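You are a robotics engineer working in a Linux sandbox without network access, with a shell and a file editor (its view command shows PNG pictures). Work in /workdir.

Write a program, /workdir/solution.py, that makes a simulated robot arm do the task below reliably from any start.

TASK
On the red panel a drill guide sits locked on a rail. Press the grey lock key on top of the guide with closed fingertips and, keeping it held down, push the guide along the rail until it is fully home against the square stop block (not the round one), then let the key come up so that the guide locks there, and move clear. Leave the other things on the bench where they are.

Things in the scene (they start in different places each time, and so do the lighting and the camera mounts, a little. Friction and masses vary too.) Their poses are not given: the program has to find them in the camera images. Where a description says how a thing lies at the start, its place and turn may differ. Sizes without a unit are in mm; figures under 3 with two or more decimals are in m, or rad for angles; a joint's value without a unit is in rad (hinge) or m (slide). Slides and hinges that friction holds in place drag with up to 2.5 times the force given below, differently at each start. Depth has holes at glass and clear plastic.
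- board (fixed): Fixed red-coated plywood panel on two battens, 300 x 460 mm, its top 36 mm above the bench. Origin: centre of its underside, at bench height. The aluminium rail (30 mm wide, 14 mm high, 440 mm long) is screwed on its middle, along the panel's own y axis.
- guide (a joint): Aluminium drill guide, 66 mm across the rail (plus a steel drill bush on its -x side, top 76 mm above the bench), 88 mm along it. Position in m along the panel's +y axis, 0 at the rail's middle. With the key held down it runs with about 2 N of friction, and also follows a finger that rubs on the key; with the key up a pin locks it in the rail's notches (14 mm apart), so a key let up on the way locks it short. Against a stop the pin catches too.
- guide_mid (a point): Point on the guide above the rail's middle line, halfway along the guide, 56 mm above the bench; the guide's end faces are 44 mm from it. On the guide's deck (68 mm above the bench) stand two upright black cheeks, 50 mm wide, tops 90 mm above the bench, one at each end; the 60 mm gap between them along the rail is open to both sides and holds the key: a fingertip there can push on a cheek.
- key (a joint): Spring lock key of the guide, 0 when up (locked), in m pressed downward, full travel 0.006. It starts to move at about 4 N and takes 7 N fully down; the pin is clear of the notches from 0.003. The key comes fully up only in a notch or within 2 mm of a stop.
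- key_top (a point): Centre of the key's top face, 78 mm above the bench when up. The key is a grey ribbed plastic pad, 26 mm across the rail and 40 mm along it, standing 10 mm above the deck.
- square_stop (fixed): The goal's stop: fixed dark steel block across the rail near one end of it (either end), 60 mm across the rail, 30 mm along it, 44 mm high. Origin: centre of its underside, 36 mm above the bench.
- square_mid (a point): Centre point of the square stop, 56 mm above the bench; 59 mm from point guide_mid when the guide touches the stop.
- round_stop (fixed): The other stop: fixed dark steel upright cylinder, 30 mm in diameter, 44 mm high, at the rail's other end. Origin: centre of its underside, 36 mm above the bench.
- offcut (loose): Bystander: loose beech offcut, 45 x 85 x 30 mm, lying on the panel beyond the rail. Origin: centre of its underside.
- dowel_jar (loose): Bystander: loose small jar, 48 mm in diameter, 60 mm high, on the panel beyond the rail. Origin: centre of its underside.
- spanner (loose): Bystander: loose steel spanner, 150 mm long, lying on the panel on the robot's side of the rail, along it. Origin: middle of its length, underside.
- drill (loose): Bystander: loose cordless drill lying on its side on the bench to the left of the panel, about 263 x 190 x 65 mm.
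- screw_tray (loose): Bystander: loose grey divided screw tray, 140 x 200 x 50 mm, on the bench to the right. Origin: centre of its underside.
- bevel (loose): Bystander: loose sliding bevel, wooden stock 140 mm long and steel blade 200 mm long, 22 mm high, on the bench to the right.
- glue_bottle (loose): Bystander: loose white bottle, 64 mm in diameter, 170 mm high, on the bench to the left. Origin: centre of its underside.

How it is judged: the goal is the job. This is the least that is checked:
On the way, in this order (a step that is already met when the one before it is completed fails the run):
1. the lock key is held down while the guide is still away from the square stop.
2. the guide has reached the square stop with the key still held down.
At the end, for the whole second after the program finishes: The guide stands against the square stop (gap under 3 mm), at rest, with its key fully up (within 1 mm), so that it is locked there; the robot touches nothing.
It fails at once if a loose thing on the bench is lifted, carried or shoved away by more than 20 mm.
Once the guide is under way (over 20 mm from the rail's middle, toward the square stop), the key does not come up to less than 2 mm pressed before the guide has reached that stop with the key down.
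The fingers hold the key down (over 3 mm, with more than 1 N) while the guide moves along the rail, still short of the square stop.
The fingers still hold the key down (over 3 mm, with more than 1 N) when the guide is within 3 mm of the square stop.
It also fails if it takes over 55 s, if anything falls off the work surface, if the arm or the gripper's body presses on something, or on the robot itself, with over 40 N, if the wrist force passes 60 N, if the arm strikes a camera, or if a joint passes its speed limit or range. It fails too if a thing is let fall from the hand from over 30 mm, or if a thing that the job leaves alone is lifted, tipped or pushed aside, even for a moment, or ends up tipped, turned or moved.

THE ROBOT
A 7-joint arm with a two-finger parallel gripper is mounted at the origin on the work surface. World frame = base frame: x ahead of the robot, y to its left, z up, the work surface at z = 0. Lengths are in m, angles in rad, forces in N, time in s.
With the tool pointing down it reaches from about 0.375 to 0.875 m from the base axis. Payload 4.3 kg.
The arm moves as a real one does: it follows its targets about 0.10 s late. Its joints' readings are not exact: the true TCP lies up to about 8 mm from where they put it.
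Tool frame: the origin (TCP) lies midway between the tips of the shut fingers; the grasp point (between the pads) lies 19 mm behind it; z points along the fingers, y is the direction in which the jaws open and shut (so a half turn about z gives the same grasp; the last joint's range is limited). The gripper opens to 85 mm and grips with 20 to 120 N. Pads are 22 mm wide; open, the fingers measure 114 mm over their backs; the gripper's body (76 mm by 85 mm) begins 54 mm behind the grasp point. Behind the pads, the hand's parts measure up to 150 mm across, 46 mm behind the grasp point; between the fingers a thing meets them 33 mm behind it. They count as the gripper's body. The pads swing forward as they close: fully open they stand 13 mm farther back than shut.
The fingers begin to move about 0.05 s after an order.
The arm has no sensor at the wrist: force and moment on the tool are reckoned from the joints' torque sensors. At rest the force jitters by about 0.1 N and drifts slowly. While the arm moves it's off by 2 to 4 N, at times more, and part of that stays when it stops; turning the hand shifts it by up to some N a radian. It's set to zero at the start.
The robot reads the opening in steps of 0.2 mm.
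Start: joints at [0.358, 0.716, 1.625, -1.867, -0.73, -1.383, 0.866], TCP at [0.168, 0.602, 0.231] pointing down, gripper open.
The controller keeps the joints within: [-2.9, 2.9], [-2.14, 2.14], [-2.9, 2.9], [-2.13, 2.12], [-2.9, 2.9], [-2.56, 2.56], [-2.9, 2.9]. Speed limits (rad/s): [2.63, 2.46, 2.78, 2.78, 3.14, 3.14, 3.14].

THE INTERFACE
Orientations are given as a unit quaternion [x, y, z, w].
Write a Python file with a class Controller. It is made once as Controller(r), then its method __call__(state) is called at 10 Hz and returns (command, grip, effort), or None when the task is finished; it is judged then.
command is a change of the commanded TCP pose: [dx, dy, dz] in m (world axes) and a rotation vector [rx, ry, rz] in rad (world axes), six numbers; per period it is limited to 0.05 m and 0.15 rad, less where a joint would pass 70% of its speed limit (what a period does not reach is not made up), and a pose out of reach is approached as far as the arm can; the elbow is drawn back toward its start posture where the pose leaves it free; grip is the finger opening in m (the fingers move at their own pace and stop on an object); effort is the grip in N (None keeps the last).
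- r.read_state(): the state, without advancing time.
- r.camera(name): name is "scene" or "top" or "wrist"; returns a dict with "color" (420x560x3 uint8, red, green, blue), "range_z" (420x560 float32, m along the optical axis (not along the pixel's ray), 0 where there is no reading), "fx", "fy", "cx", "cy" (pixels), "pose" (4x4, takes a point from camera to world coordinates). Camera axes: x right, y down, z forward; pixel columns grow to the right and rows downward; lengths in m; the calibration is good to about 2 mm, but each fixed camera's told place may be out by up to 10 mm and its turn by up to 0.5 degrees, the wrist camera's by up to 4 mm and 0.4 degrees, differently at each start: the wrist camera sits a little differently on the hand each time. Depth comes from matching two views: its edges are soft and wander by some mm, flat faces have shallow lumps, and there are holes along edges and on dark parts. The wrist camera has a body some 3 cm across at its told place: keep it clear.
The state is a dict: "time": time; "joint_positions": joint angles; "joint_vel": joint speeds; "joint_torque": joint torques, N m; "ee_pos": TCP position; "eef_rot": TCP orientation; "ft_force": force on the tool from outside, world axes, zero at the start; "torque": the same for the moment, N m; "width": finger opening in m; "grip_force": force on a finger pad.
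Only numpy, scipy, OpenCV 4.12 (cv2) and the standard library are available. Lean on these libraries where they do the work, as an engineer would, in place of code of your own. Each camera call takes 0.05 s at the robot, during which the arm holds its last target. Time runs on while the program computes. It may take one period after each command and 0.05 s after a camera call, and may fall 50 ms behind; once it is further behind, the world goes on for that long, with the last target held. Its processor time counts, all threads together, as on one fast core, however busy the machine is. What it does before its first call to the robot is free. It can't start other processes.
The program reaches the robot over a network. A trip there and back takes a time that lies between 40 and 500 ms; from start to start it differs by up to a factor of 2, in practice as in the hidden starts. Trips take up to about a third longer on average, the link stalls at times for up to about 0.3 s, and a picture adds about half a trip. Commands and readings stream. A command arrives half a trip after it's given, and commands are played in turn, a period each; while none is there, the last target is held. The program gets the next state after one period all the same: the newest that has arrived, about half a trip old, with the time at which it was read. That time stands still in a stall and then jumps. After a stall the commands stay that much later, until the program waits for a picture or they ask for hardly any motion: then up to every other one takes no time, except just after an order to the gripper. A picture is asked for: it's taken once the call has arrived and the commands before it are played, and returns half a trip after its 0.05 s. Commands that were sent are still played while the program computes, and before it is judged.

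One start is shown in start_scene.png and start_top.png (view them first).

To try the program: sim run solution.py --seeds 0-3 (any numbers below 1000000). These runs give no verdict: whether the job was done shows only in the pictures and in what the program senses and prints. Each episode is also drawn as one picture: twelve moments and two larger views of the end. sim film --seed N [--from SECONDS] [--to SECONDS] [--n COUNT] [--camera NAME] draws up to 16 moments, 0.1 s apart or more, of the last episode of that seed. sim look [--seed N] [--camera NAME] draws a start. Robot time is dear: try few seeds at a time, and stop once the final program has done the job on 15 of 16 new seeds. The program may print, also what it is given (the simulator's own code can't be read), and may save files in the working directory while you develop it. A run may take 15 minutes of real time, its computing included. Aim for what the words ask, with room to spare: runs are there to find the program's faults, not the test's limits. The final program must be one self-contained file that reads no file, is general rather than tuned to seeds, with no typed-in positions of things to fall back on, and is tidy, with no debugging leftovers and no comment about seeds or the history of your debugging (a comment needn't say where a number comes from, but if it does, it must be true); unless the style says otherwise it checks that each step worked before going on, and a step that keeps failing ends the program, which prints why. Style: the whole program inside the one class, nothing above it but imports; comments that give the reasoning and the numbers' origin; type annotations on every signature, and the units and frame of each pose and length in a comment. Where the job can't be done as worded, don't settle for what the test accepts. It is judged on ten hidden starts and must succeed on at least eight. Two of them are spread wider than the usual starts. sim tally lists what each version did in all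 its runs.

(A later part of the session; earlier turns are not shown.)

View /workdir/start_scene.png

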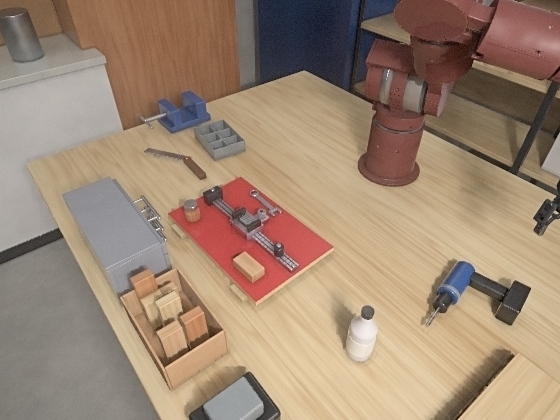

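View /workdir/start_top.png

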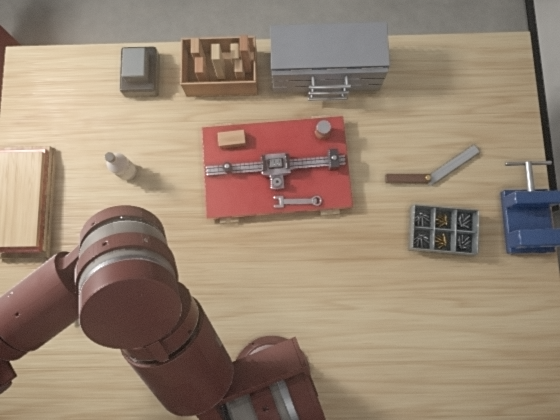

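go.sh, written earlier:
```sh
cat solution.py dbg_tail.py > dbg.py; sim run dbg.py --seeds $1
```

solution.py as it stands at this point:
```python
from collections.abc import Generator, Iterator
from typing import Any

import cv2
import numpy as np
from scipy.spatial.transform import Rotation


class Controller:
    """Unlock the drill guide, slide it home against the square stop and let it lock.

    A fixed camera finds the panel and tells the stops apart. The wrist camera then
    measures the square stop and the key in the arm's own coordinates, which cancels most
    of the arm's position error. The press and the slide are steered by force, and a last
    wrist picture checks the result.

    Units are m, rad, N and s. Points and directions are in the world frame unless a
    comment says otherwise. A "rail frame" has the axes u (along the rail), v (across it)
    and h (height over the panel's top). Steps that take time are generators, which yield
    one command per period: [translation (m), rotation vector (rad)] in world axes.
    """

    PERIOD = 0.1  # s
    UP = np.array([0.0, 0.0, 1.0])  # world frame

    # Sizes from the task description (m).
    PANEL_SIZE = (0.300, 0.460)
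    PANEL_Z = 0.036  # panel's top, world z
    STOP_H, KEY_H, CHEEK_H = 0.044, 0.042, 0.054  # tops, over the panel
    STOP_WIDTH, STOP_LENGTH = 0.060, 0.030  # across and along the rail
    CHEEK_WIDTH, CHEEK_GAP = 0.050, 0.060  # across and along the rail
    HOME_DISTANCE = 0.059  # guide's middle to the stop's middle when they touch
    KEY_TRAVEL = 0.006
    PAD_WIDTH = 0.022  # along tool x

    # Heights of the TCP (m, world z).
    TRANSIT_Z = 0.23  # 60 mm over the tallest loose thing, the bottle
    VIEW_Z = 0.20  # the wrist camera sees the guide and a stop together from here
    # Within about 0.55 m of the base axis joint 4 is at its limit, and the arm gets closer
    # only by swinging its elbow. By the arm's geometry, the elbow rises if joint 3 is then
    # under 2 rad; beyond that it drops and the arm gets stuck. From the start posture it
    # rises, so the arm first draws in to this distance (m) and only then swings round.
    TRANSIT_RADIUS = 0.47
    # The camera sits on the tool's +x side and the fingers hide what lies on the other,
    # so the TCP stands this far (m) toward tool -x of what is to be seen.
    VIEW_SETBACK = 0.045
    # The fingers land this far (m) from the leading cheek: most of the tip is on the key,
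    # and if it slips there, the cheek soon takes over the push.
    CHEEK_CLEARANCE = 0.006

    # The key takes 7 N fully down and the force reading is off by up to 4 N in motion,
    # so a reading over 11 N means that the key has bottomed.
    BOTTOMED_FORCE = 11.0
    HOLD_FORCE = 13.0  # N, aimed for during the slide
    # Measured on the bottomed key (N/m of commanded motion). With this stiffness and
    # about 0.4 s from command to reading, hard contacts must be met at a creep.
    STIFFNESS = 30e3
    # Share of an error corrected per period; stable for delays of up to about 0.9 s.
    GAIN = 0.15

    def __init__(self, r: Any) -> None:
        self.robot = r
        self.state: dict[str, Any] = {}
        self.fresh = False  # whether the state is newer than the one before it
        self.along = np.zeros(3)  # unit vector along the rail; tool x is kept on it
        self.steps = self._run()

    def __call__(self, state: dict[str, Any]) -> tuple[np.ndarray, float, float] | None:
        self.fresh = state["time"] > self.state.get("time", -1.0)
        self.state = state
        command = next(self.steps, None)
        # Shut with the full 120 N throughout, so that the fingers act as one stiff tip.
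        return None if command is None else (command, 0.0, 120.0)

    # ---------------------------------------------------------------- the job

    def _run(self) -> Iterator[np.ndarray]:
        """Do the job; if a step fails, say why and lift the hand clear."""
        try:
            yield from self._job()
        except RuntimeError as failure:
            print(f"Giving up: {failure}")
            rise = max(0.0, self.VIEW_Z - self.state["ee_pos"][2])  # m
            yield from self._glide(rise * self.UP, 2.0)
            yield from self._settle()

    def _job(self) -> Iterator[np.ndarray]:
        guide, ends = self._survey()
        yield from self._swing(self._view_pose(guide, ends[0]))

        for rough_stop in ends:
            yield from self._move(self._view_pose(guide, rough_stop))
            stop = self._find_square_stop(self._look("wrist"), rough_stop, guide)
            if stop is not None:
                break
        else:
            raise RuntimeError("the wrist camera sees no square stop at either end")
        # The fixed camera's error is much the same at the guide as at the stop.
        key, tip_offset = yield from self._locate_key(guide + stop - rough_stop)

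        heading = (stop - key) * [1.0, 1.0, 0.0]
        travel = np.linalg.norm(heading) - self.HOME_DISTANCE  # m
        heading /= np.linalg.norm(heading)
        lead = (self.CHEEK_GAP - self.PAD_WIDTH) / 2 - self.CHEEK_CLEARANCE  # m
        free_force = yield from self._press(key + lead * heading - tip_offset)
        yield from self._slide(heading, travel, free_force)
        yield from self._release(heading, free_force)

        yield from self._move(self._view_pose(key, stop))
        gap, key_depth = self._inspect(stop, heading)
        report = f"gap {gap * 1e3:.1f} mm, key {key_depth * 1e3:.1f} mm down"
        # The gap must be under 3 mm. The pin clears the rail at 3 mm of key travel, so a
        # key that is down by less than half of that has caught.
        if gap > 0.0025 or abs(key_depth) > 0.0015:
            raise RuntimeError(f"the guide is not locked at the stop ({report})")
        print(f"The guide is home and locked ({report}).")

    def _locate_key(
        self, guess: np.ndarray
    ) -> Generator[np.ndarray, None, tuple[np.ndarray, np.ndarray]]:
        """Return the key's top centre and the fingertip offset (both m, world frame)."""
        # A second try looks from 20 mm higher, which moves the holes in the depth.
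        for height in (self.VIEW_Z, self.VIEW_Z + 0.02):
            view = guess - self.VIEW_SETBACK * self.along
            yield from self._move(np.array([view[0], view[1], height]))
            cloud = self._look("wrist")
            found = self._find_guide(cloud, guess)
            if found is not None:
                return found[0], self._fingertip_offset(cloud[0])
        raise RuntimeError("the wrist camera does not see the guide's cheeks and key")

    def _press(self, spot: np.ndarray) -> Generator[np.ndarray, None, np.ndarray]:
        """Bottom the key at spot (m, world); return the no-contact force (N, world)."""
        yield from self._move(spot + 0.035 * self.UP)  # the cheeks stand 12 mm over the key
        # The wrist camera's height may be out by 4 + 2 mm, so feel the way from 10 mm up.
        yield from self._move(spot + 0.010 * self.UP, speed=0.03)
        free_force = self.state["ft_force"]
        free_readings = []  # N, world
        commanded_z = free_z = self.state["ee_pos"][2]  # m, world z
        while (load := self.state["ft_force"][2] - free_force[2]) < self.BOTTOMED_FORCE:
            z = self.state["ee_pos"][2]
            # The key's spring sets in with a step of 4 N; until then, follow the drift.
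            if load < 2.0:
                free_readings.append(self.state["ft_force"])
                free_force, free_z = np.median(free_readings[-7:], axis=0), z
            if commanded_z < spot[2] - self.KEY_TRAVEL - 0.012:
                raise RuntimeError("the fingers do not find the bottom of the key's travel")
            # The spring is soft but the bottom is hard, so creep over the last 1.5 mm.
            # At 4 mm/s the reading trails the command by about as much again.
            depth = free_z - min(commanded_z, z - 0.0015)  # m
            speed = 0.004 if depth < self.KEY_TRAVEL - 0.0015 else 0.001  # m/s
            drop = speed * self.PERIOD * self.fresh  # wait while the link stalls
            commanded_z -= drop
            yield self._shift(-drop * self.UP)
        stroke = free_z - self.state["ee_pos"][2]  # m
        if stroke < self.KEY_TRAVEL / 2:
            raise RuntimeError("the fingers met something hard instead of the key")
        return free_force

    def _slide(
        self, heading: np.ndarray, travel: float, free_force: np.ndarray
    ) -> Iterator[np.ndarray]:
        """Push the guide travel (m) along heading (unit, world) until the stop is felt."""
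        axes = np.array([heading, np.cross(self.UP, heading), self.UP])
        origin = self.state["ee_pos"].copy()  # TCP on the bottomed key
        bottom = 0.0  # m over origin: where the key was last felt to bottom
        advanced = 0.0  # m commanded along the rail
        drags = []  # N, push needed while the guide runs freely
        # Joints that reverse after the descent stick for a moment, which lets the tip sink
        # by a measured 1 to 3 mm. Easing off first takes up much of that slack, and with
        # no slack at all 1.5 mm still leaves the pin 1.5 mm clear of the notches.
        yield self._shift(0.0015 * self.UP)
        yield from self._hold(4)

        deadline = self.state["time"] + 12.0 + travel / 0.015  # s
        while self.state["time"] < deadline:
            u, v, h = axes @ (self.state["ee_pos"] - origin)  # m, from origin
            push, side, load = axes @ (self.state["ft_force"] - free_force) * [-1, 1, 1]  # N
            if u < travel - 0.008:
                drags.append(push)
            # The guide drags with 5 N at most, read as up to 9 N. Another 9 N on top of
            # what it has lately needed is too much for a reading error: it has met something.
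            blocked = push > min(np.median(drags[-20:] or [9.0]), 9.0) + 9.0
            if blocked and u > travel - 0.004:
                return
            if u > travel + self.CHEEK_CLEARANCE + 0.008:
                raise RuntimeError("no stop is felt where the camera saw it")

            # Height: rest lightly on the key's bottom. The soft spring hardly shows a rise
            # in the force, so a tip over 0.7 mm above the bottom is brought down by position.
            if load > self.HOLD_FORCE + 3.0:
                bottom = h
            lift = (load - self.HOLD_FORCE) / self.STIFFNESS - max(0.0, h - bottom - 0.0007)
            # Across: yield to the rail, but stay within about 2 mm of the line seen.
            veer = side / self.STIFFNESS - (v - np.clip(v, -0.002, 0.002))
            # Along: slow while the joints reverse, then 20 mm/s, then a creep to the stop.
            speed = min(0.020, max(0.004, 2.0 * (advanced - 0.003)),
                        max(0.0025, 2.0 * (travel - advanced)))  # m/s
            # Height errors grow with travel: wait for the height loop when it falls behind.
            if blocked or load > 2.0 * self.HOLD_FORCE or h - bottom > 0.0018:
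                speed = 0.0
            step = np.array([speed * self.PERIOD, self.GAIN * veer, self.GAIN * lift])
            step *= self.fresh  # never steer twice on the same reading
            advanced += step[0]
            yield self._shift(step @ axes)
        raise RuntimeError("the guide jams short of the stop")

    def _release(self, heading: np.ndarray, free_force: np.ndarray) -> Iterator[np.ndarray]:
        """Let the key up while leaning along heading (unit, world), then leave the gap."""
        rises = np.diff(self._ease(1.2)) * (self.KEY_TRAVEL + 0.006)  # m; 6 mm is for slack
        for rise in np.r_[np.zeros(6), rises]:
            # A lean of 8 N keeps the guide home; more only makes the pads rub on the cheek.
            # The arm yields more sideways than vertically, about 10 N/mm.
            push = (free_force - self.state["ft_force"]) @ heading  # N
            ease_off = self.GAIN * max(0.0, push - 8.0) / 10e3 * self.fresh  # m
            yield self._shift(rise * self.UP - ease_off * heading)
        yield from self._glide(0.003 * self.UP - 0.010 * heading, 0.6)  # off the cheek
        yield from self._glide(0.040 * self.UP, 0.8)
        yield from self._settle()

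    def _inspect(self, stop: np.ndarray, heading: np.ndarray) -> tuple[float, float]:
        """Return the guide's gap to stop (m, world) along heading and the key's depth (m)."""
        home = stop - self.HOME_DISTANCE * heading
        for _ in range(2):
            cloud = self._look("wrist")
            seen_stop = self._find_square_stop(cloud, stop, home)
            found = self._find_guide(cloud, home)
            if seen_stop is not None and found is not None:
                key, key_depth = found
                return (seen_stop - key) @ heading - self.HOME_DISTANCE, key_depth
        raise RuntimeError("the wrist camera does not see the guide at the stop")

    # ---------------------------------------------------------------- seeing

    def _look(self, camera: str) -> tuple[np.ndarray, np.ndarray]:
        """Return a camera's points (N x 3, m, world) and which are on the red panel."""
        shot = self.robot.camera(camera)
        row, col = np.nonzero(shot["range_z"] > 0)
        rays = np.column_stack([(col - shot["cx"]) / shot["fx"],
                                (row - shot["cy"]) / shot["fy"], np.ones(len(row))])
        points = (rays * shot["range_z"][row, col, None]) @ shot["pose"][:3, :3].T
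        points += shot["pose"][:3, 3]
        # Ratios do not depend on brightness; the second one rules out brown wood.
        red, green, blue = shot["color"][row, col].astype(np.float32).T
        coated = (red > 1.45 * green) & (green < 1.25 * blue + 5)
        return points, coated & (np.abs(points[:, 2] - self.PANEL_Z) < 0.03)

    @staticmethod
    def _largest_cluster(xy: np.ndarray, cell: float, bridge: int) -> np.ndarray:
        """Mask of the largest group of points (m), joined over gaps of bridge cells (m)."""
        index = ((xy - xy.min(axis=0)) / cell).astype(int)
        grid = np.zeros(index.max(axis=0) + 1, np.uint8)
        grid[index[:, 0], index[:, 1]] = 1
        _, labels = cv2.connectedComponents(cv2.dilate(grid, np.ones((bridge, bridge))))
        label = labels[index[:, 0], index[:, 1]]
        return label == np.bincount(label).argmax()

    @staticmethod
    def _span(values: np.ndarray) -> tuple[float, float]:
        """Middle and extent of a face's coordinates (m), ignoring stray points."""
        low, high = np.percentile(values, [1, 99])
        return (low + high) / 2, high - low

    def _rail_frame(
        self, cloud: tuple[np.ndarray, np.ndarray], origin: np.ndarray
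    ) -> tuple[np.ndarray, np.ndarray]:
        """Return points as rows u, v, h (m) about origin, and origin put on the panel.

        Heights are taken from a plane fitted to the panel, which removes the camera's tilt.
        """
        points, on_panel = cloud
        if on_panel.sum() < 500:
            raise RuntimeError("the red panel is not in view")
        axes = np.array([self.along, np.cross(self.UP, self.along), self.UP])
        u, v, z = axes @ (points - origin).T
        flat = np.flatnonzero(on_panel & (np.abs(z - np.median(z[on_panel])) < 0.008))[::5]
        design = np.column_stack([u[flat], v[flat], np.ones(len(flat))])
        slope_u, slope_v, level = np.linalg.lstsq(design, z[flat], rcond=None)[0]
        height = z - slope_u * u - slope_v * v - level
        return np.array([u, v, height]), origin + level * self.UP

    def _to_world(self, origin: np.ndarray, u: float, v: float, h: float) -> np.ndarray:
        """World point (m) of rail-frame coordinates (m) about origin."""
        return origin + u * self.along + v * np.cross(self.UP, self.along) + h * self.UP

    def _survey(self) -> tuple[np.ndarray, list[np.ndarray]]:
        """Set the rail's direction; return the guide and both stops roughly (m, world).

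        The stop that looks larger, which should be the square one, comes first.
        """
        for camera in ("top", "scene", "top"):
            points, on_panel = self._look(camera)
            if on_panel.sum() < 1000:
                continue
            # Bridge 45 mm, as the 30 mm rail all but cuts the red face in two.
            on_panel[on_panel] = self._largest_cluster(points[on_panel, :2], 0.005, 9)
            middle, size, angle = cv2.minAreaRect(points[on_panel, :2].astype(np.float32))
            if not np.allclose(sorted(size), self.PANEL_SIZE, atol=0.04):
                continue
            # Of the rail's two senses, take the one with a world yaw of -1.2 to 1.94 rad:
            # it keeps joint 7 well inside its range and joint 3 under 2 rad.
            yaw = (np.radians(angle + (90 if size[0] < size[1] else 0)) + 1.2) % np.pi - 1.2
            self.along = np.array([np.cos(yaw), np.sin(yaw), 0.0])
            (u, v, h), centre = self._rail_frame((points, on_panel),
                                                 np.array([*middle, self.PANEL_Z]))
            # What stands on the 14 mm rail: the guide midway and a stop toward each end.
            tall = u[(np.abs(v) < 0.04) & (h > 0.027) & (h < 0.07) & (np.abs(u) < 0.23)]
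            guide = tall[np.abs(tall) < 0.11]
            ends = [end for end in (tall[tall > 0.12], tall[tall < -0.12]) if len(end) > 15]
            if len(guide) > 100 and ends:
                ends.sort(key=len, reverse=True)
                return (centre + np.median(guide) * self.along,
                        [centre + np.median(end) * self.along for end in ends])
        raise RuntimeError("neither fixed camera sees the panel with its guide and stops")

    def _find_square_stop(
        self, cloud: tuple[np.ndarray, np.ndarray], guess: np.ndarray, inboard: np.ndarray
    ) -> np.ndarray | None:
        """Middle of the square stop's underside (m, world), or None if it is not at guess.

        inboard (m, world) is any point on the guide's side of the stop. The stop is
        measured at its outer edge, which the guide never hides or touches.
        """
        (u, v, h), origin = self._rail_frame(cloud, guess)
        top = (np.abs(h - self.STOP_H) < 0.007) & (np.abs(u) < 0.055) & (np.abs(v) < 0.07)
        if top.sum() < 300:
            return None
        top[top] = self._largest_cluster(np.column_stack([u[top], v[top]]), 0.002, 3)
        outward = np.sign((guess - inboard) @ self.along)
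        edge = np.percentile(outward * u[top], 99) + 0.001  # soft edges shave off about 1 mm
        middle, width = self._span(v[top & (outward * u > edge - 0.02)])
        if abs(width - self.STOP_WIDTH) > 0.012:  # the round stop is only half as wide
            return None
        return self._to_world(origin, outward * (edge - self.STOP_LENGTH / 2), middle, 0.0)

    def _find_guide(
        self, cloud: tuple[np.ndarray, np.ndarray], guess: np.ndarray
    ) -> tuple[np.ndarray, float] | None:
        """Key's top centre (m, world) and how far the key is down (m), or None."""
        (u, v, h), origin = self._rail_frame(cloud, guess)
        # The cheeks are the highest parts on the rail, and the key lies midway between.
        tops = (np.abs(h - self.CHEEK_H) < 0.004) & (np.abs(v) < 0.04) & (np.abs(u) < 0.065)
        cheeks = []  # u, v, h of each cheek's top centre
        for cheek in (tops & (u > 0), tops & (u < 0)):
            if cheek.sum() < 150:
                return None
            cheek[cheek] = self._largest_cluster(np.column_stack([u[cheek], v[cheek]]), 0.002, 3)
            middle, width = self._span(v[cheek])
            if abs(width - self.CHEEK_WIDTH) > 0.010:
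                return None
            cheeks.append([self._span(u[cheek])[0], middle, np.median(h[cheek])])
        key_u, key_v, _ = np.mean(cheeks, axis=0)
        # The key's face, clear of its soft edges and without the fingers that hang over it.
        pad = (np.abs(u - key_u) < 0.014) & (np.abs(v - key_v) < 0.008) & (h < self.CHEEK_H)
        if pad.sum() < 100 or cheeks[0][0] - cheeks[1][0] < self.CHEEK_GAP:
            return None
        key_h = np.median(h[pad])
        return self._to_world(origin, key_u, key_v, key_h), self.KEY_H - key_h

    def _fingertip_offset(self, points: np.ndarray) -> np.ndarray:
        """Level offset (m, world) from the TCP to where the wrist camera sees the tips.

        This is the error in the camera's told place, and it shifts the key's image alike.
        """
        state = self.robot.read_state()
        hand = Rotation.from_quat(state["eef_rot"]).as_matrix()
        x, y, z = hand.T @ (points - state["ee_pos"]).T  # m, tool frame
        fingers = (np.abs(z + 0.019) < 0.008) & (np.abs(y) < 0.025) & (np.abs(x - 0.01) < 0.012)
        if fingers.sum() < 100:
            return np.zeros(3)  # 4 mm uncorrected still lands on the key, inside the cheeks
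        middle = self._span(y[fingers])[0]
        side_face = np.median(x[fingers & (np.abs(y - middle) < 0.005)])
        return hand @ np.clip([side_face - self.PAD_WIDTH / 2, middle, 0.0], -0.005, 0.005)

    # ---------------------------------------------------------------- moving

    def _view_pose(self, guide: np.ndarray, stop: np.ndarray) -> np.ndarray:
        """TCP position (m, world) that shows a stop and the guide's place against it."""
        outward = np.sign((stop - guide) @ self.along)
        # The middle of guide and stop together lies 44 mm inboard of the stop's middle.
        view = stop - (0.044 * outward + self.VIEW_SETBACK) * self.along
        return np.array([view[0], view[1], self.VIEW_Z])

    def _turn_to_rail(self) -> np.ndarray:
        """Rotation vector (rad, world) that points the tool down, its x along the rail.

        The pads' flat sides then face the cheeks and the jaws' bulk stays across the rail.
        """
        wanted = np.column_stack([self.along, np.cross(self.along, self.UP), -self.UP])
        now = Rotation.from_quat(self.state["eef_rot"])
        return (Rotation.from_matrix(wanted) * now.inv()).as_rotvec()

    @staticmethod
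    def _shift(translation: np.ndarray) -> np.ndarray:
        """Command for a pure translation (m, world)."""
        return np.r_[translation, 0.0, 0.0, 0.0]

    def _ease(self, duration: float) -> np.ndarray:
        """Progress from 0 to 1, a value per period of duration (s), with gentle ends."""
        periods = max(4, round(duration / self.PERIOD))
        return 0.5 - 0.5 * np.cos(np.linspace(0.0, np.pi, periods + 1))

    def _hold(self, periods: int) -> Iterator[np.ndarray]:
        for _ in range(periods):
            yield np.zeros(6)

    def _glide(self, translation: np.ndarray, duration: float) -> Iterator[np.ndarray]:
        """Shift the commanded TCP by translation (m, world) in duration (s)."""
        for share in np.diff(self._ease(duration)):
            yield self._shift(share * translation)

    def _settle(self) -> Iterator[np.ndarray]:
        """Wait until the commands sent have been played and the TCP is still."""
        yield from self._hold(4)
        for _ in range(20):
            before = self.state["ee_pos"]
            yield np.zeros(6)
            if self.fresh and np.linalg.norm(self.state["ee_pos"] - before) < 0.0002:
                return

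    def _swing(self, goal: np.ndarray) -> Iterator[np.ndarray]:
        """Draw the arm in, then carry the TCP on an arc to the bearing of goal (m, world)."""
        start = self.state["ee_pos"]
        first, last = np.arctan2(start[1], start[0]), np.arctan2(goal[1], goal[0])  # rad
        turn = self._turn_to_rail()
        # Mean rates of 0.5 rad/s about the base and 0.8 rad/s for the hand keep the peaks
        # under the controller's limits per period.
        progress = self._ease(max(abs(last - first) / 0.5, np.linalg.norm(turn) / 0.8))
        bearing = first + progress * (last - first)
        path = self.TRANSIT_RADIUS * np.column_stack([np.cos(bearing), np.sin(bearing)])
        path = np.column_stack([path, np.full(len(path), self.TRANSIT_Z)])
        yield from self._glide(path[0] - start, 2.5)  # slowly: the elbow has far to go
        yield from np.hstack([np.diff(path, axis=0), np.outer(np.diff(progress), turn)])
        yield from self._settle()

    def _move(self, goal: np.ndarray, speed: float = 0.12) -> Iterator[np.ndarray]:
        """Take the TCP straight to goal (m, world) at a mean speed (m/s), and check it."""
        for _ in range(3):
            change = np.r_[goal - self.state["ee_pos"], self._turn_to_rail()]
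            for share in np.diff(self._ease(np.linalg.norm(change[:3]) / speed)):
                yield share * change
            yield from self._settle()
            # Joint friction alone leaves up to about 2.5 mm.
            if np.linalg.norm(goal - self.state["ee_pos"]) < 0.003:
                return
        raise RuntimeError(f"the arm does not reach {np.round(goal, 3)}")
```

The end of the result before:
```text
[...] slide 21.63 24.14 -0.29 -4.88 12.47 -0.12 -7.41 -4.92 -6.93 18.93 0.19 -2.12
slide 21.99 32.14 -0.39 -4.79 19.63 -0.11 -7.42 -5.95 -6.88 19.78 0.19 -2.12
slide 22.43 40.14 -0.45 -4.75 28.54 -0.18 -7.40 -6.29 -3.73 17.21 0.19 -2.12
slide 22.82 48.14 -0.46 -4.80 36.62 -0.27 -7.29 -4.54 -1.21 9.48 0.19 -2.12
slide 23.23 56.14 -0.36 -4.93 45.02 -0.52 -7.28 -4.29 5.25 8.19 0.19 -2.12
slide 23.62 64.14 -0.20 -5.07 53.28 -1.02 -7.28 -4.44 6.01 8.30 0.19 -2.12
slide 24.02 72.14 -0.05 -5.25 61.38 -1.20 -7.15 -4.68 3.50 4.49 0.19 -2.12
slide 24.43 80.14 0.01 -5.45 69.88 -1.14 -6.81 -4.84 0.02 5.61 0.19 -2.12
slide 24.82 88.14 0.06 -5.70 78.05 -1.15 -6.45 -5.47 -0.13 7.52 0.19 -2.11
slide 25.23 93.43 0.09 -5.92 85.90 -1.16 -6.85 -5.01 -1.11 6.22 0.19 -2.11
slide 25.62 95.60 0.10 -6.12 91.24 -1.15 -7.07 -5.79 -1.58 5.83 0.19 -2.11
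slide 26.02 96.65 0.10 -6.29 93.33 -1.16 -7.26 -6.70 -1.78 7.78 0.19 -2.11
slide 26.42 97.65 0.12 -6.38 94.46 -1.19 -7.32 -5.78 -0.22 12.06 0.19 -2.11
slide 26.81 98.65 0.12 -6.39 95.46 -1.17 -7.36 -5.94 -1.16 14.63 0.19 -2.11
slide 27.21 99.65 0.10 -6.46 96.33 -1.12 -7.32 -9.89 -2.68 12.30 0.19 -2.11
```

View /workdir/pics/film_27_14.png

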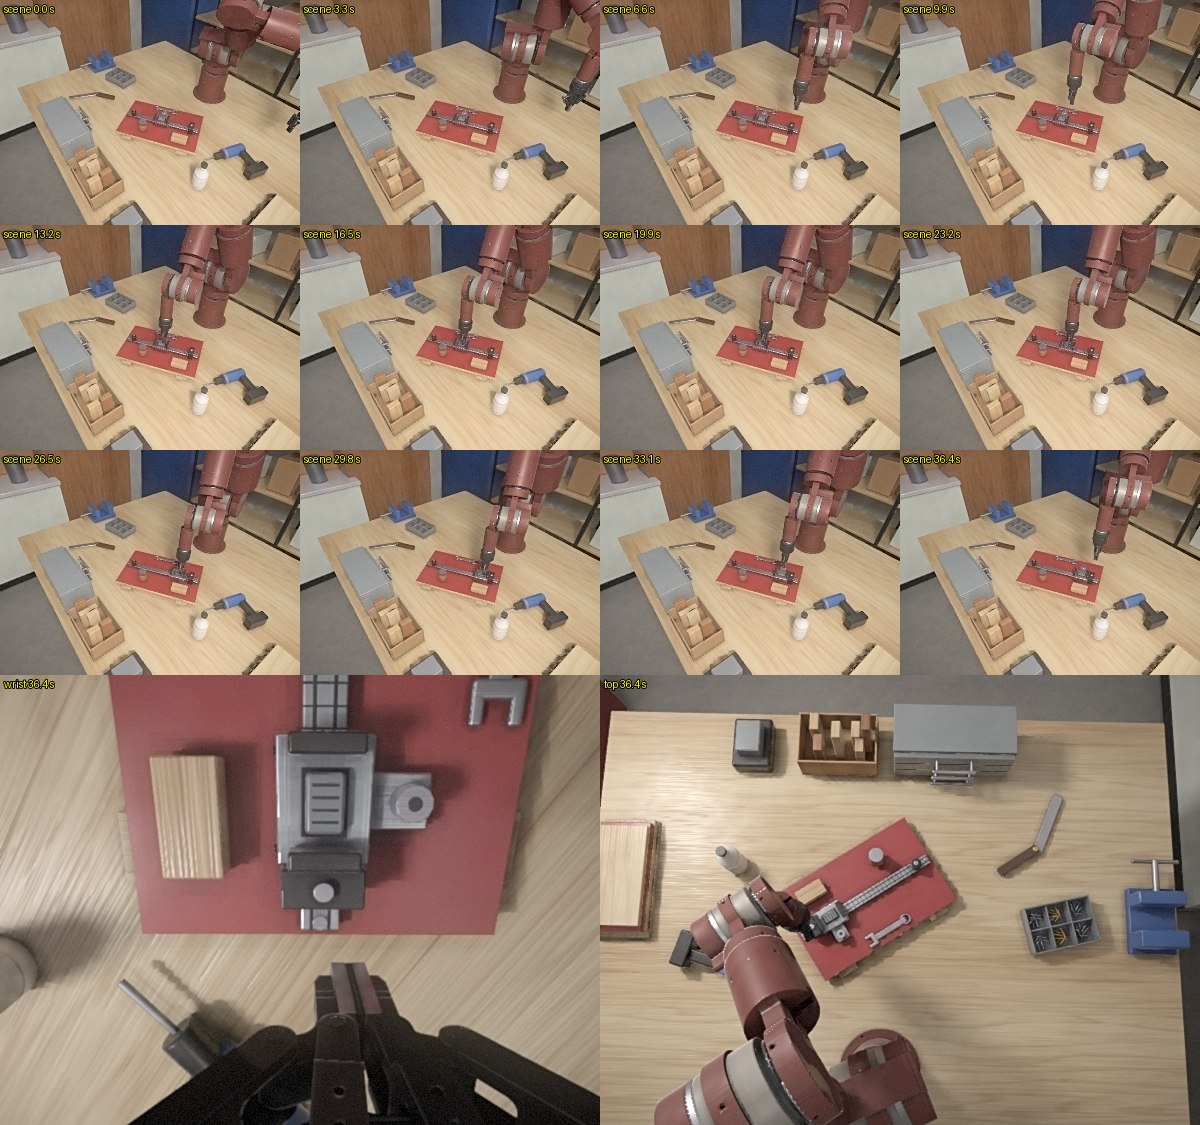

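```bash
cd /workdir; python3 - <<'E'
s=open('solution.py').read()
def rep(a,b):
    global s
    assert s.count(a)==1,a
    s=s.replace(a,b)
rep("""        advanced = 0.0  # m commanded along the rail
""","""        highest = 0.0  # m that the tip has risen over origin
        advanced = 0.0  # m commanded along the rail
""")
rep("""            if u < travel - 0.008:
""","""            highest = max(highest, h)
            if u < travel - 0.008:
""")
rep("""            if blocked and u > travel - 0.004:
""","""            if blocked and u > travel - 0.004:
                print(f"Stop felt after {u * 1e3:.0f} mm (seen at {travel * 1e3:.0f} mm), with "
                      f"the key at least {(self.KEY_TRAVEL - highest) * 1e3:.1f} mm down.")
""")
rep('''        """Push the guide travel (m) along heading (unit, world) until the stop is felt."""''','''        """Push the guide travel (m) along heading (unit, world) until the stop is felt.

        free_force (N, world) is what the force reads without contact.
        """''')
rep('''    def _job(self) -> Iterator[np.ndarray]:
''','''    def _job(self) -> Iterator[np.ndarray]:
        """Look, press, slide, release and check; a step that fails raises RuntimeError."""
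''')
rep('''    def _hold(self, periods: int) -> Iterator[np.ndarray]:
''','''    def _hold(self, periods: int) -> Iterator[np.ndarray]:
        """Keep the commanded pose for a number of periods."""
''')
rep('''        """Return the key's top centre and the fingertip offset (both m, world frame)."""''','''        """Return the key's top centre near guess and the fingertip offset (all m, world)."""''')
rep("# The key takes 7 N fully down and the force reading is off by up to 4 N in motion,","# The key takes 7 N fully down and the force reading is off by 2 to 4 N in motion,")
rep("""    # Measured on the bottomed key (N/m of commanded motion). With this stiffness and
    # about 0.4 s""","""    # Roughly as measured on the bottomed key (N/m of commanded motion). With this and
    # about 0.4 s""")
rep("# Share of an error corrected per period; stable for delays of up to about 0.9 s.","# Share of an error corrected per period: gain times delay in periods must stay under\n    # about pi / 2, so this allows for delays of up to about 0.9 s.")
rep("""            # The arm yields more sideways than vertically, about 10 N/mm.""","""            # The arm is softer sideways than vertically: about 10 N/mm is assumed.""")
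open('solution.py','w').write(s)
E
sed -n 1,235p solution.py; awk 'length>99' solution.py; sim run solution.py --seeds 100-103
```

```text
from collections.abc import Generator, Iterator
from typing import Any

import cv2
import numpy as np
from scipy.spatial.transform import Rotation


class Controller:
    """Unlock the drill guide, slide it home against the square stop and let it lock.

    A fixed camera finds the panel and tells the stops apart. The wrist camera then
    measures the square stop and the key in the arm's own coordinates, which cancels most
    of the arm's position error. The press and the slide are steered by force, and a last
    wrist picture checks the result.

    Units are m, rad, N and s. Points and directions are in the world frame unless a
    comment says otherwise. A "rail frame" has the axes u (along the rail), v (across it)
    and h (height over the panel's top). Steps that take time are generators, which yield
    one command per period: [translation (m), rotation vector (rad)] in world axes.
    """

    PERIOD = 0.1  # s
    UP = np.array([0.0, 0.0, 1.0])  # world frame

    # Sizes from the task description (m).
    PANEL_SIZE = (0.300, 0.460)
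    PANEL_Z = 0.036  # panel's top, world z
    STOP_H, KEY_H, CHEEK_H = 0.044, 0.042, 0.054  # tops, over the panel
    STOP_WIDTH, STOP_LENGTH = 0.060, 0.030  # across and along the rail
    CHEEK_WIDTH, CHEEK_GAP = 0.050, 0.060  # across and along the rail
    HOME_DISTANCE = 0.059  # guide's middle to the stop's middle when they touch
    KEY_TRAVEL = 0.006
    PAD_WIDTH = 0.022  # along tool x

    # Heights of the TCP (m, world z).
    TRANSIT_Z = 0.23  # 60 mm over the tallest loose thing, the bottle
    VIEW_Z = 0.20  # the wrist camera sees the guide and a stop together from here
    # Within about 0.55 m of the base axis joint 4 is at its limit, and the arm gets closer
    # only by swinging its elbow. By the arm's geometry, the elbow rises if joint 3 is then
    # under 2 rad; beyond that it drops and the arm gets stuck. From the start posture it
    # rises, so the arm first draws in to this distance (m) and only then swings round.
    TRANSIT_RADIUS = 0.47
    # The camera sits on the tool's +x side and the fingers hide what lies on the other,
    # so the TCP stands this far (m) toward tool -x of what is to be seen.
    VIEW_SETBACK = 0.045
    # The fingers land this far (m) from the leading cheek: most of the tip is on the key,
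    # and if it slips there, the cheek soon takes over the push.
    CHEEK_CLEARANCE = 0.006

    # The key takes 7 N fully down and the force reading is off by 2 to 4 N in motion,
    # so a reading over 11 N means that the key has bottomed.
    BOTTOMED_FORCE = 11.0
    HOLD_FORCE = 13.0  # N, aimed for during the slide
    # Roughly as measured on the bottomed key (N/m of commanded motion). With this and
    # about 0.4 s from command to reading, hard contacts must be met at a creep.
    STIFFNESS = 30e3
    # Share of an error corrected per period: gain times delay in periods must stay under
    # about pi / 2, so this allows for delays of up to about 0.9 s.
    GAIN = 0.15

    def __init__(self, r: Any) -> None:
        self.robot = r
        self.state: dict[str, Any] = {}
        self.fresh = False  # whether the state is newer than the one before it
        self.along = np.zeros(3)  # unit vector along the rail; tool x is kept on it
        self.steps = self._run()

    def __call__(self, state: dict[str, Any]) -> tuple[np.ndarray, float, float] | None:
        self.fresh = state["time"] > self.state.get("time", -1.0)
        self.state = state
        command = next(self.steps, None)
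        # Shut with the full 120 N throughout, so that the fingers act as one stiff tip.
        return None if command is None else (command, 0.0, 120.0)

    # ---------------------------------------------------------------- the job

    def _run(self) -> Iterator[np.ndarray]:
        """Do the job; if a step fails, say why and lift the hand clear."""
        try:
            yield from self._job()
        except RuntimeError as failure:
            print(f"Giving up: {failure}")
            rise = max(0.0, self.VIEW_Z - self.state["ee_pos"][2])  # m
            yield from self._glide(rise * self.UP, 2.0)
            yield from self._settle()

    def _job(self) -> Iterator[np.ndarray]:
        """Look, press, slide, release and check; a step that fails raises RuntimeError."""
        guide, ends = self._survey()
        yield from self._swing(self._view_pose(guide, ends[0]))

        for rough_stop in ends:
            yield from self._move(self._view_pose(guide, rough_stop))
            stop = self._find_square_stop(self._look("wrist"), rough_stop, guide)
            if stop is not None:
                break
        else:
            raise RuntimeError("the wrist camera sees no square stop at either end")
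        # The fixed camera's error is much the same at the guide as at the stop.
        key, tip_offset = yield from self._locate_key(guide + stop - rough_stop)

        heading = (stop - key) * [1.0, 1.0, 0.0]
        travel = np.linalg.norm(heading) - self.HOME_DISTANCE  # m
        heading /= np.linalg.norm(heading)
        lead = (self.CHEEK_GAP - self.PAD_WIDTH) / 2 - self.CHEEK_CLEARANCE  # m
        free_force = yield from self._press(key + lead * heading - tip_offset)
        yield from self._slide(heading, travel, free_force)
        yield from self._release(heading, free_force)

        yield from self._move(self._view_pose(key, stop))
        gap, key_depth = self._inspect(stop, heading)
        report = f"gap {gap * 1e3:.1f} mm, key {key_depth * 1e3:.1f} mm down"
        # The gap must be under 3 mm. The pin clears the rail at 3 mm of key travel, so a
        # key that is down by less than half of that has caught.
        if gap > 0.0025 or abs(key_depth) > 0.0015:
            raise RuntimeError(f"the guide is not locked at the stop ({report})")
        print(f"The guide is home and locked ({report}).")

    def _locate_key(
        self, guess: np.ndarray
    ) -> Generator[np.ndarray, None, tuple[np.ndarray, np.ndarray]]:
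        """Return the key's top centre near guess and the fingertip offset (all m, world)."""
        # A second try looks from 20 mm higher, which moves the holes in the depth.
        for height in (self.VIEW_Z, self.VIEW_Z + 0.02):
            view = guess - self.VIEW_SETBACK * self.along
            yield from self._move(np.array([view[0], view[1], height]))
            cloud = self._look("wrist")
            found = self._find_guide(cloud, guess)
            if found is not None:
                return found[0], self._fingertip_offset(cloud[0])
        raise RuntimeError("the wrist camera does not see the guide's cheeks and key")

    def _press(self, spot: np.ndarray) -> Generator[np.ndarray, None, np.ndarray]:
        """Bottom the key at spot (m, world); return the no-contact force (N, world)."""
        yield from self._move(spot + 0.035 * self.UP)  # the cheeks stand 12 mm over the key
        # The wrist camera's height may be out by 4 + 2 mm, so feel the way from 10 mm up.
        yield from self._move(spot + 0.010 * self.UP, speed=0.03)
        free_force = self.state["ft_force"]
        free_readings = []  # N, world
        commanded_z = free_z = self.state["ee_pos"][2]  # m, world z
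        while (load := self.state["ft_force"][2] - free_force[2]) < self.BOTTOMED_FORCE:
            z = self.state["ee_pos"][2]
            # The key's spring sets in with a step of 4 N; until then, follow the drift.
            if load < 2.0:
                free_readings.append(self.state["ft_force"])
                free_force, free_z = np.median(free_readings[-7:], axis=0), z
            if commanded_z < spot[2] - self.KEY_TRAVEL - 0.012:
                raise RuntimeError("the fingers do not find the bottom of the key's travel")
            # The spring is soft but the bottom is hard, so creep over the last 1.5 mm.
            # At 4 mm/s the reading trails the command by about as much again.
            depth = free_z - min(commanded_z, z - 0.0015)  # m
            speed = 0.004 if depth < self.KEY_TRAVEL - 0.0015 else 0.001  # m/s
            drop = speed * self.PERIOD * self.fresh  # wait while the link stalls
            commanded_z -= drop
            yield self._shift(-drop * self.UP)
        stroke = free_z - self.state["ee_pos"][2]  # m
        if stroke < self.KEY_TRAVEL / 2:
            raise RuntimeError("the fingers met something hard instead of the key")
        return free_force

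    def _slide(
        self, heading: np.ndarray, travel: float, free_force: np.ndarray
    ) -> Iterator[np.ndarray]:
        """Push the guide travel (m) along heading (unit, world) until the stop is felt.

        free_force (N, world) is what the force reads without contact.
        """
        axes = np.array([heading, np.cross(self.UP, heading), self.UP])
        origin = self.state["ee_pos"].copy()  # TCP on the bottomed key
        bottom = 0.0  # m over origin: where the key was last felt to bottom
        highest = 0.0  # m that the tip has risen over origin
        advanced = 0.0  # m commanded along the rail
        drags = []  # N, push needed while the guide runs freely
        # Joints that reverse after the descent stick for a moment, which lets the tip sink
        # by a measured 1 to 3 mm. Easing off first takes up much of that slack, and with
        # no slack at all 1.5 mm still leaves the pin 1.5 mm clear of the notches.
        yield self._shift(0.0015 * self.UP)
        yield from self._hold(4)

        deadline = self.state["time"] + 12.0 + travel / 0.015  # s
        while self.state["time"] < deadline:
            u, v, h = axes @ (self.state["ee_pos"] - origin)  # m, from origin
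            push, side, load = axes @ (self.state["ft_force"] - free_force) * [-1, 1, 1]  # N
            highest = max(highest, h)
            if u < travel - 0.008:
                drags.append(push)
            # The guide drags with 5 N at most, read as up to 9 N. Another 9 N on top of
            # what it has lately needed is too much for a reading error: it has met something.
            blocked = push > min(np.median(drags[-20:] or [9.0]), 9.0) + 9.0
            if blocked and u > travel - 0.004:
                print(f"Stop felt after {u * 1e3:.0f} mm (seen at {travel * 1e3:.0f} mm), with "
                      f"the key at least {(self.KEY_TRAVEL - highest) * 1e3:.1f} mm down.")
                return
            if u > travel + self.CHEEK_CLEARANCE + 0.008:
                raise RuntimeError("no stop is felt where the camera saw it")

            # Height: rest lightly on the key's bottom. The soft spring hardly shows a rise
            # in the force, so a tip over 0.7 mm above the bottom is brought down by position.
            if load > self.HOLD_FORCE + 3.0:
                bottom = h
            lift = (load - self.HOLD_FORCE) / self.STIFFNESS - max(0.0, h - bottom - 0.0007)
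            # Across: yield to the rail, but stay within about 2 mm of the line seen.
            veer = side / self.STIFFNESS - (v - np.clip(v, -0.002, 0.002))
            # Along: slow while the joints reverse, then 20 mm/s, then a creep to the stop.
            speed = min(0.020, max(0.004, 2.0 * (advanced - 0.003)),
                        max(0.0025, 2.0 * (travel - advanced)))  # m/s
            # Height errors grow with travel: wait for the height loop when it falls behind.
            if blocked or load > 2.0 * self.HOLD_FORCE or h - bottom > 0.0018:
                speed = 0.0
            step = np.array([speed * self.PERIOD, self.GAIN * veer, self.GAIN * lift])
            step *= self.fresh  # never steer twice on the same reading
            advanced += step[0]
            yield self._shift(step @ axes)
        raise RuntimeError("the guide jams short of the stop")

    def _release(self, heading: np.ndarray, free_force: np.ndarray) -> Iterator[np.ndarray]:
        """Let the key up while leaning along heading (unit, world), then leave the gap."""
        rises = np.diff(self._ease(1.2)) * (self.KEY_TRAVEL + 0.006)  # m; 6 mm is for slack
        for rise in np.r_[np.zeros(6), rises]:
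            # A lean of 8 N keeps the guide home; more only makes the pads rub on the cheek.
            # The arm is softer sideways than vertically: about 10 N/mm is assumed.
            push = (free_force - self.state["ft_force"]) @ heading  # N
            ease_off = self.GAIN * max(0.0, push - 8.0) / 10e3 * self.fresh  # m
            yield self._shift(rise * self.UP - ease_off * heading)
        yield from self._glide(0.003 * self.UP - 0.010 * heading, 0.6)  # off the cheek
        yield from self._glide(0.040 * self.UP, 0.8)
        yield from self._settle()

    def _inspect(self, stop: np.ndarray, heading: np.ndarray) -> tuple[float, float]:
        """Return the guide's gap to stop (m, world) along heading and the key's depth (m)."""
        home = stop - self.HOME_DISTANCE * heading
        for _ in range(2):
            cloud = self._look("wrist")
            seen_stop = self._find_square_stop(cloud, stop, home)
seed 100: ran (36.78 s)
  peaks (forces smoothed over 0.04 s; joint_speed as a share of its limit): {'wrist_N': 24.53, 'joint_speed': 0.67}
  printed:
    Stop felt after 122 mm (seen at 122 mm), with the key at least 5.9 mm down.
    The guide is home and locked (gap -0.4 mm, key -0.2 mm down).
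seed 101: ran (40.23 s)
  peaks (forces smoothed over 0.04 s; joint_speed as a share of its limit): {'wrist_N': 31.84, 'joint_speed': 0.67}
  printed:
    Stop felt after 137 mm (seen at 137 mm), with the key at least 5.9 mm down.
    The guide is home and locked (gap -0.5 mm, key -0.2 mm down).
seed 102: ran (32.92 s)
  peaks (forces smoothed over 0.04 s; joint_speed as a share of its limit): {'wrist_N': 20.41, 'joint_speed': 0.67}
  printed:
    Stop felt after 115 mm (seen at 115 mm), with the key at least 5.9 mm down.
    The guide is home and locked (gap -0.0 mm, key -0.2 mm down).
seed 103: ran (36.68 s)
  peaks (forces smoothed over 0.04 s; joint_speed as a share of its limit): {'wrist_N': 32.4, 'joint_speed': 0.67}
  printed:
    Stop felt after 108 mm (seen at 107 mm), with the key at least 5.9 mm down.
    The guide is home and locked (gap 0.7 mm, key -0.2 mm down).
seed 100 drawn, picture: /workdir/pics/film_33_100.png
seed 101 drawn, picture: /workdir/pics/film_33_101.png
seed 102 drawn, picture: /workdir/pics/film_33_102.png
seed 103 drawn, picture: /workdir/pics/film_33_103.png
4 run
```

```bash
cd /workdir; for r in 104-107 108-111 112-115; do sim run solution.py --seeds $r | grep -v -e drawn -e printed: | sed 's/(forces smoothed.*limit)//'; done; sim tally; ls pics | tail -20
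```

```text
seed 104: ran (38.17 s)
  peaks : {'wrist_N': 26.49, 'joint_speed': 0.67}
    Stop felt after 109 mm (seen at 109 mm), with the key at least 6.0 mm down.
    The guide is home and locked (gap 1.1 mm, key -0.3 mm down).
seed 105: ran (44.61 s)
  peaks : {'wrist_N': 33.05, 'joint_speed': 0.67}
    Stop felt after 115 mm (seen at 111 mm), with the key at least 5.8 mm down.
    The guide is home and locked (gap -0.4 mm, key -0.1 mm down).
seed 106: ran (39.63 s)
  peaks : {'wrist_N': 30.05, 'joint_speed': 0.67}
    Stop felt after 125 mm (seen at 125 mm), with the key at least 5.8 mm down.
    The guide is home and locked (gap 1.0 mm, key -0.4 mm down).
seed 107: ran (39.63 s)
  peaks : {'wrist_N': 27.94, 'joint_speed': 0.67}
    Stop felt after 132 mm (seen at 133 mm), with the key at least 5.6 mm down.
    The guide is home and locked (gap -0.1 mm, key -0.3 mm down).
4 run
seed 108: ran (34.78 s)
  peaks : {'wrist_N': 22.06, 'joint_speed': 0.67}
    Stop felt after 95 mm (seen at 95 mm), with the key at least 5.8 mm down.
    The guide is home and locked (gap -0.7 mm, key -0.3 mm down).
seed 109: ran (38.73 s)
  peaks : {'wrist_N': 27.46, 'joint_speed': 0.67}
    Stop felt after 105 mm (seen at 100 mm), with the key at least 5.3 mm down.
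    The guide is home and locked (gap -0.6 mm, key -0.1 mm down).
seed 110: ran (42.61 s)
  peaks : {'wrist_N': 32.79, 'joint_speed': 0.67}
    Stop felt after 136 mm (seen at 134 mm), with the key at least 6.0 mm down.
    The guide is home and locked (gap 0.3 mm, key -0.1 mm down).
seed 111: ran (36.7 s)
  peaks : {'wrist_N': 24.62, 'joint_speed': 0.67}
    Stop felt after 96 mm (seen at 96 mm), with the key at least 5.6 mm down.
    The guide is home and locked (gap -0.3 mm, key -0.0 mm down).
4 run
seed 112: ran (38.45 s)
  peaks : {'wrist_N': 26.47, 'joint_speed': 0.67}
    Stop felt after 126 mm (seen at 126 mm), with the key at least 6.0 mm down.
    The guide is home and locked (gap 0.3 mm, key -0.2 mm down).
seed 113: ran (36.0 s)
  peaks : {'wrist_N': 30.58, 'joint_speed': 0.67}
    Stop felt after 141 mm (seen at 141 mm), with the key at least 5.6 mm down.
    The guide is home and locked (gap -0.4 mm, key -0.1 mm down).
seed 114: ran (35.23 s)
  peaks : {'wrist_N': 32.6, 'joint_speed': 0.67}
    Stop felt after 125 mm (seen at 125 mm), with the key at least 5.4 mm down.
    The guide is home and locked (gap -0.0 mm, key -0.3 mm down).
seed 115: ran (34.54 s)
  peaks : {'wrist_N': 27.7, 'joint_speed': 0.67}
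    Stop felt after 99 mm (seen at 98 mm), with the key at least 6.0 mm down.
    The guide is home and locked (gap -0.4 mm, key -0.2 mm down).
4 run
version 1, probe.py: 3 runs, on seeds 0-2; peak wrist force 0 N, highest fall 0 mm, largest shift of a thing to be left alone 0 mm
version 2, probe.py: 3 runs, on seeds 3-5; peak wrist force 5 N, highest fall 0 mm, largest shift of a thing to be left alone 0 mm
version 3, probe.py: 2 runs, on seeds 4-5; peak wrist force 60 N, highest fall 0 mm, largest shift of a thing to be left alone 0 mm
version 4, probe.py: 1 runs, on seeds 5; peak wrist force 36 N, highest fall 0 mm, largest shift of a thing to be left alone 0 mm
version 5, probe.py: 1 runs, on seeds 4; peak wrist force 35 N, highest fall 0 mm, largest shift of a thing to be left alone 0 mm
version 6, dbg.py: 3 runs, on seeds 4-6; peak wrist force 34 N, highest fall 0 mm, largest shift of a thing to be left alone 0 mm
version 7, near.py: 1 runs, on seeds 6; peak wrist force 4 N, highest fall 0 mm, largest shift of a thing to be left alone 0 mm
version 8, dbg.py: 4 runs, on seeds 0-3; peak wrist force 29 N, highest fall 0 mm, largest shift of a thing to be left alone 0 mm
version 9, near.py: 1 runs, on seeds 6; peak wrist force 2 N, highest fall 0 mm, largest shift of a thing to be left alone 0 mm
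version 10, dbg.py: 4 runs, on seeds 7-10; peak wrist force 37 N, highest fall 0 mm, largest shift of a thing to be left alone 0 mm
version 11, dbg.py: 6 runs, on seeds 1,8,11-14; peak wrist force 33 N, highest fall 0 mm, largest shift of a thing to be left alone 0 mm
version 12, solution.py as it stands: 16 runs, on seeds 100-115; peak wrist force 33 N, highest fall 0 mm, largest shift of a thing to be left alone 0 mm
film_37_104.png
film_37_105.png
film_37_106.png
film_37_107.png
film_41_108.png
film_41_109.png
film_41_110.png
film_41_111.png
film_45_112.png
film_45_113.png
film_45_114.png
film_45_115.png
film_6_3.png
film_6_4.png
film_6_5.png
film_8_4.png
film_8_5.png
film_9_5.png
part_0_5.png
part_1_4.png
```

```bash
cd /workdir; python3 - <<'E'
import cv2,glob,numpy as np
T=[]
for s in range(100,116):
    im=cv2.imread(glob.glob('pics/film_*_%d.png'%s)[0])[675:1000,130:530].copy();cv2.putText(im,str(s),(5,25),0,.8,(0,255,255),2);T.append(im)
cv2.imwrite('a.png',np.vstack([np.hstack(T[i:i+4]) for i in range(0,16,4)]))
E
mkdir -p dev; mv probe.py base.py dbg*.py near*.py ns*.py ns.npy kin* pl.py v*.py go.sh data b.png dev/; ls
```

View /workdir/a.png

```text
a.png
dev
pics
solution.py
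start_scene.png
start_top.png
```

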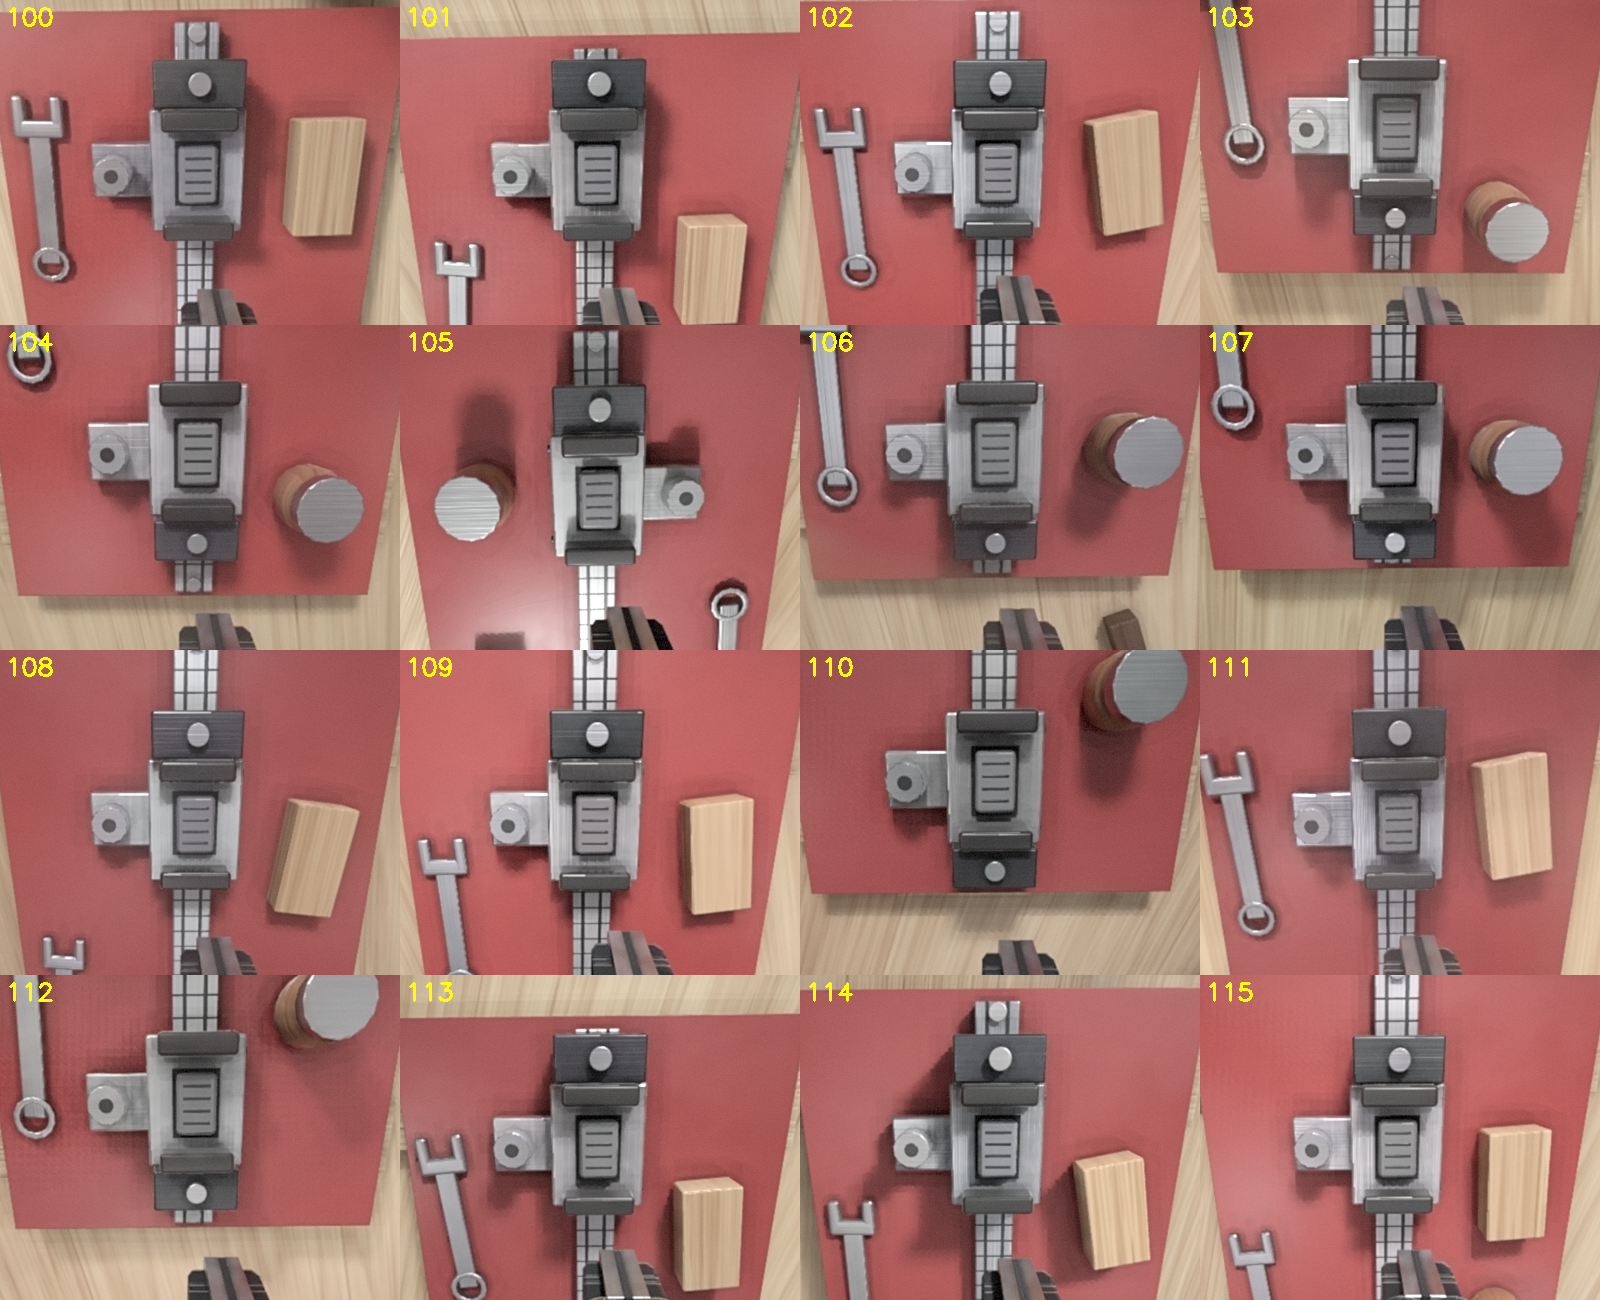

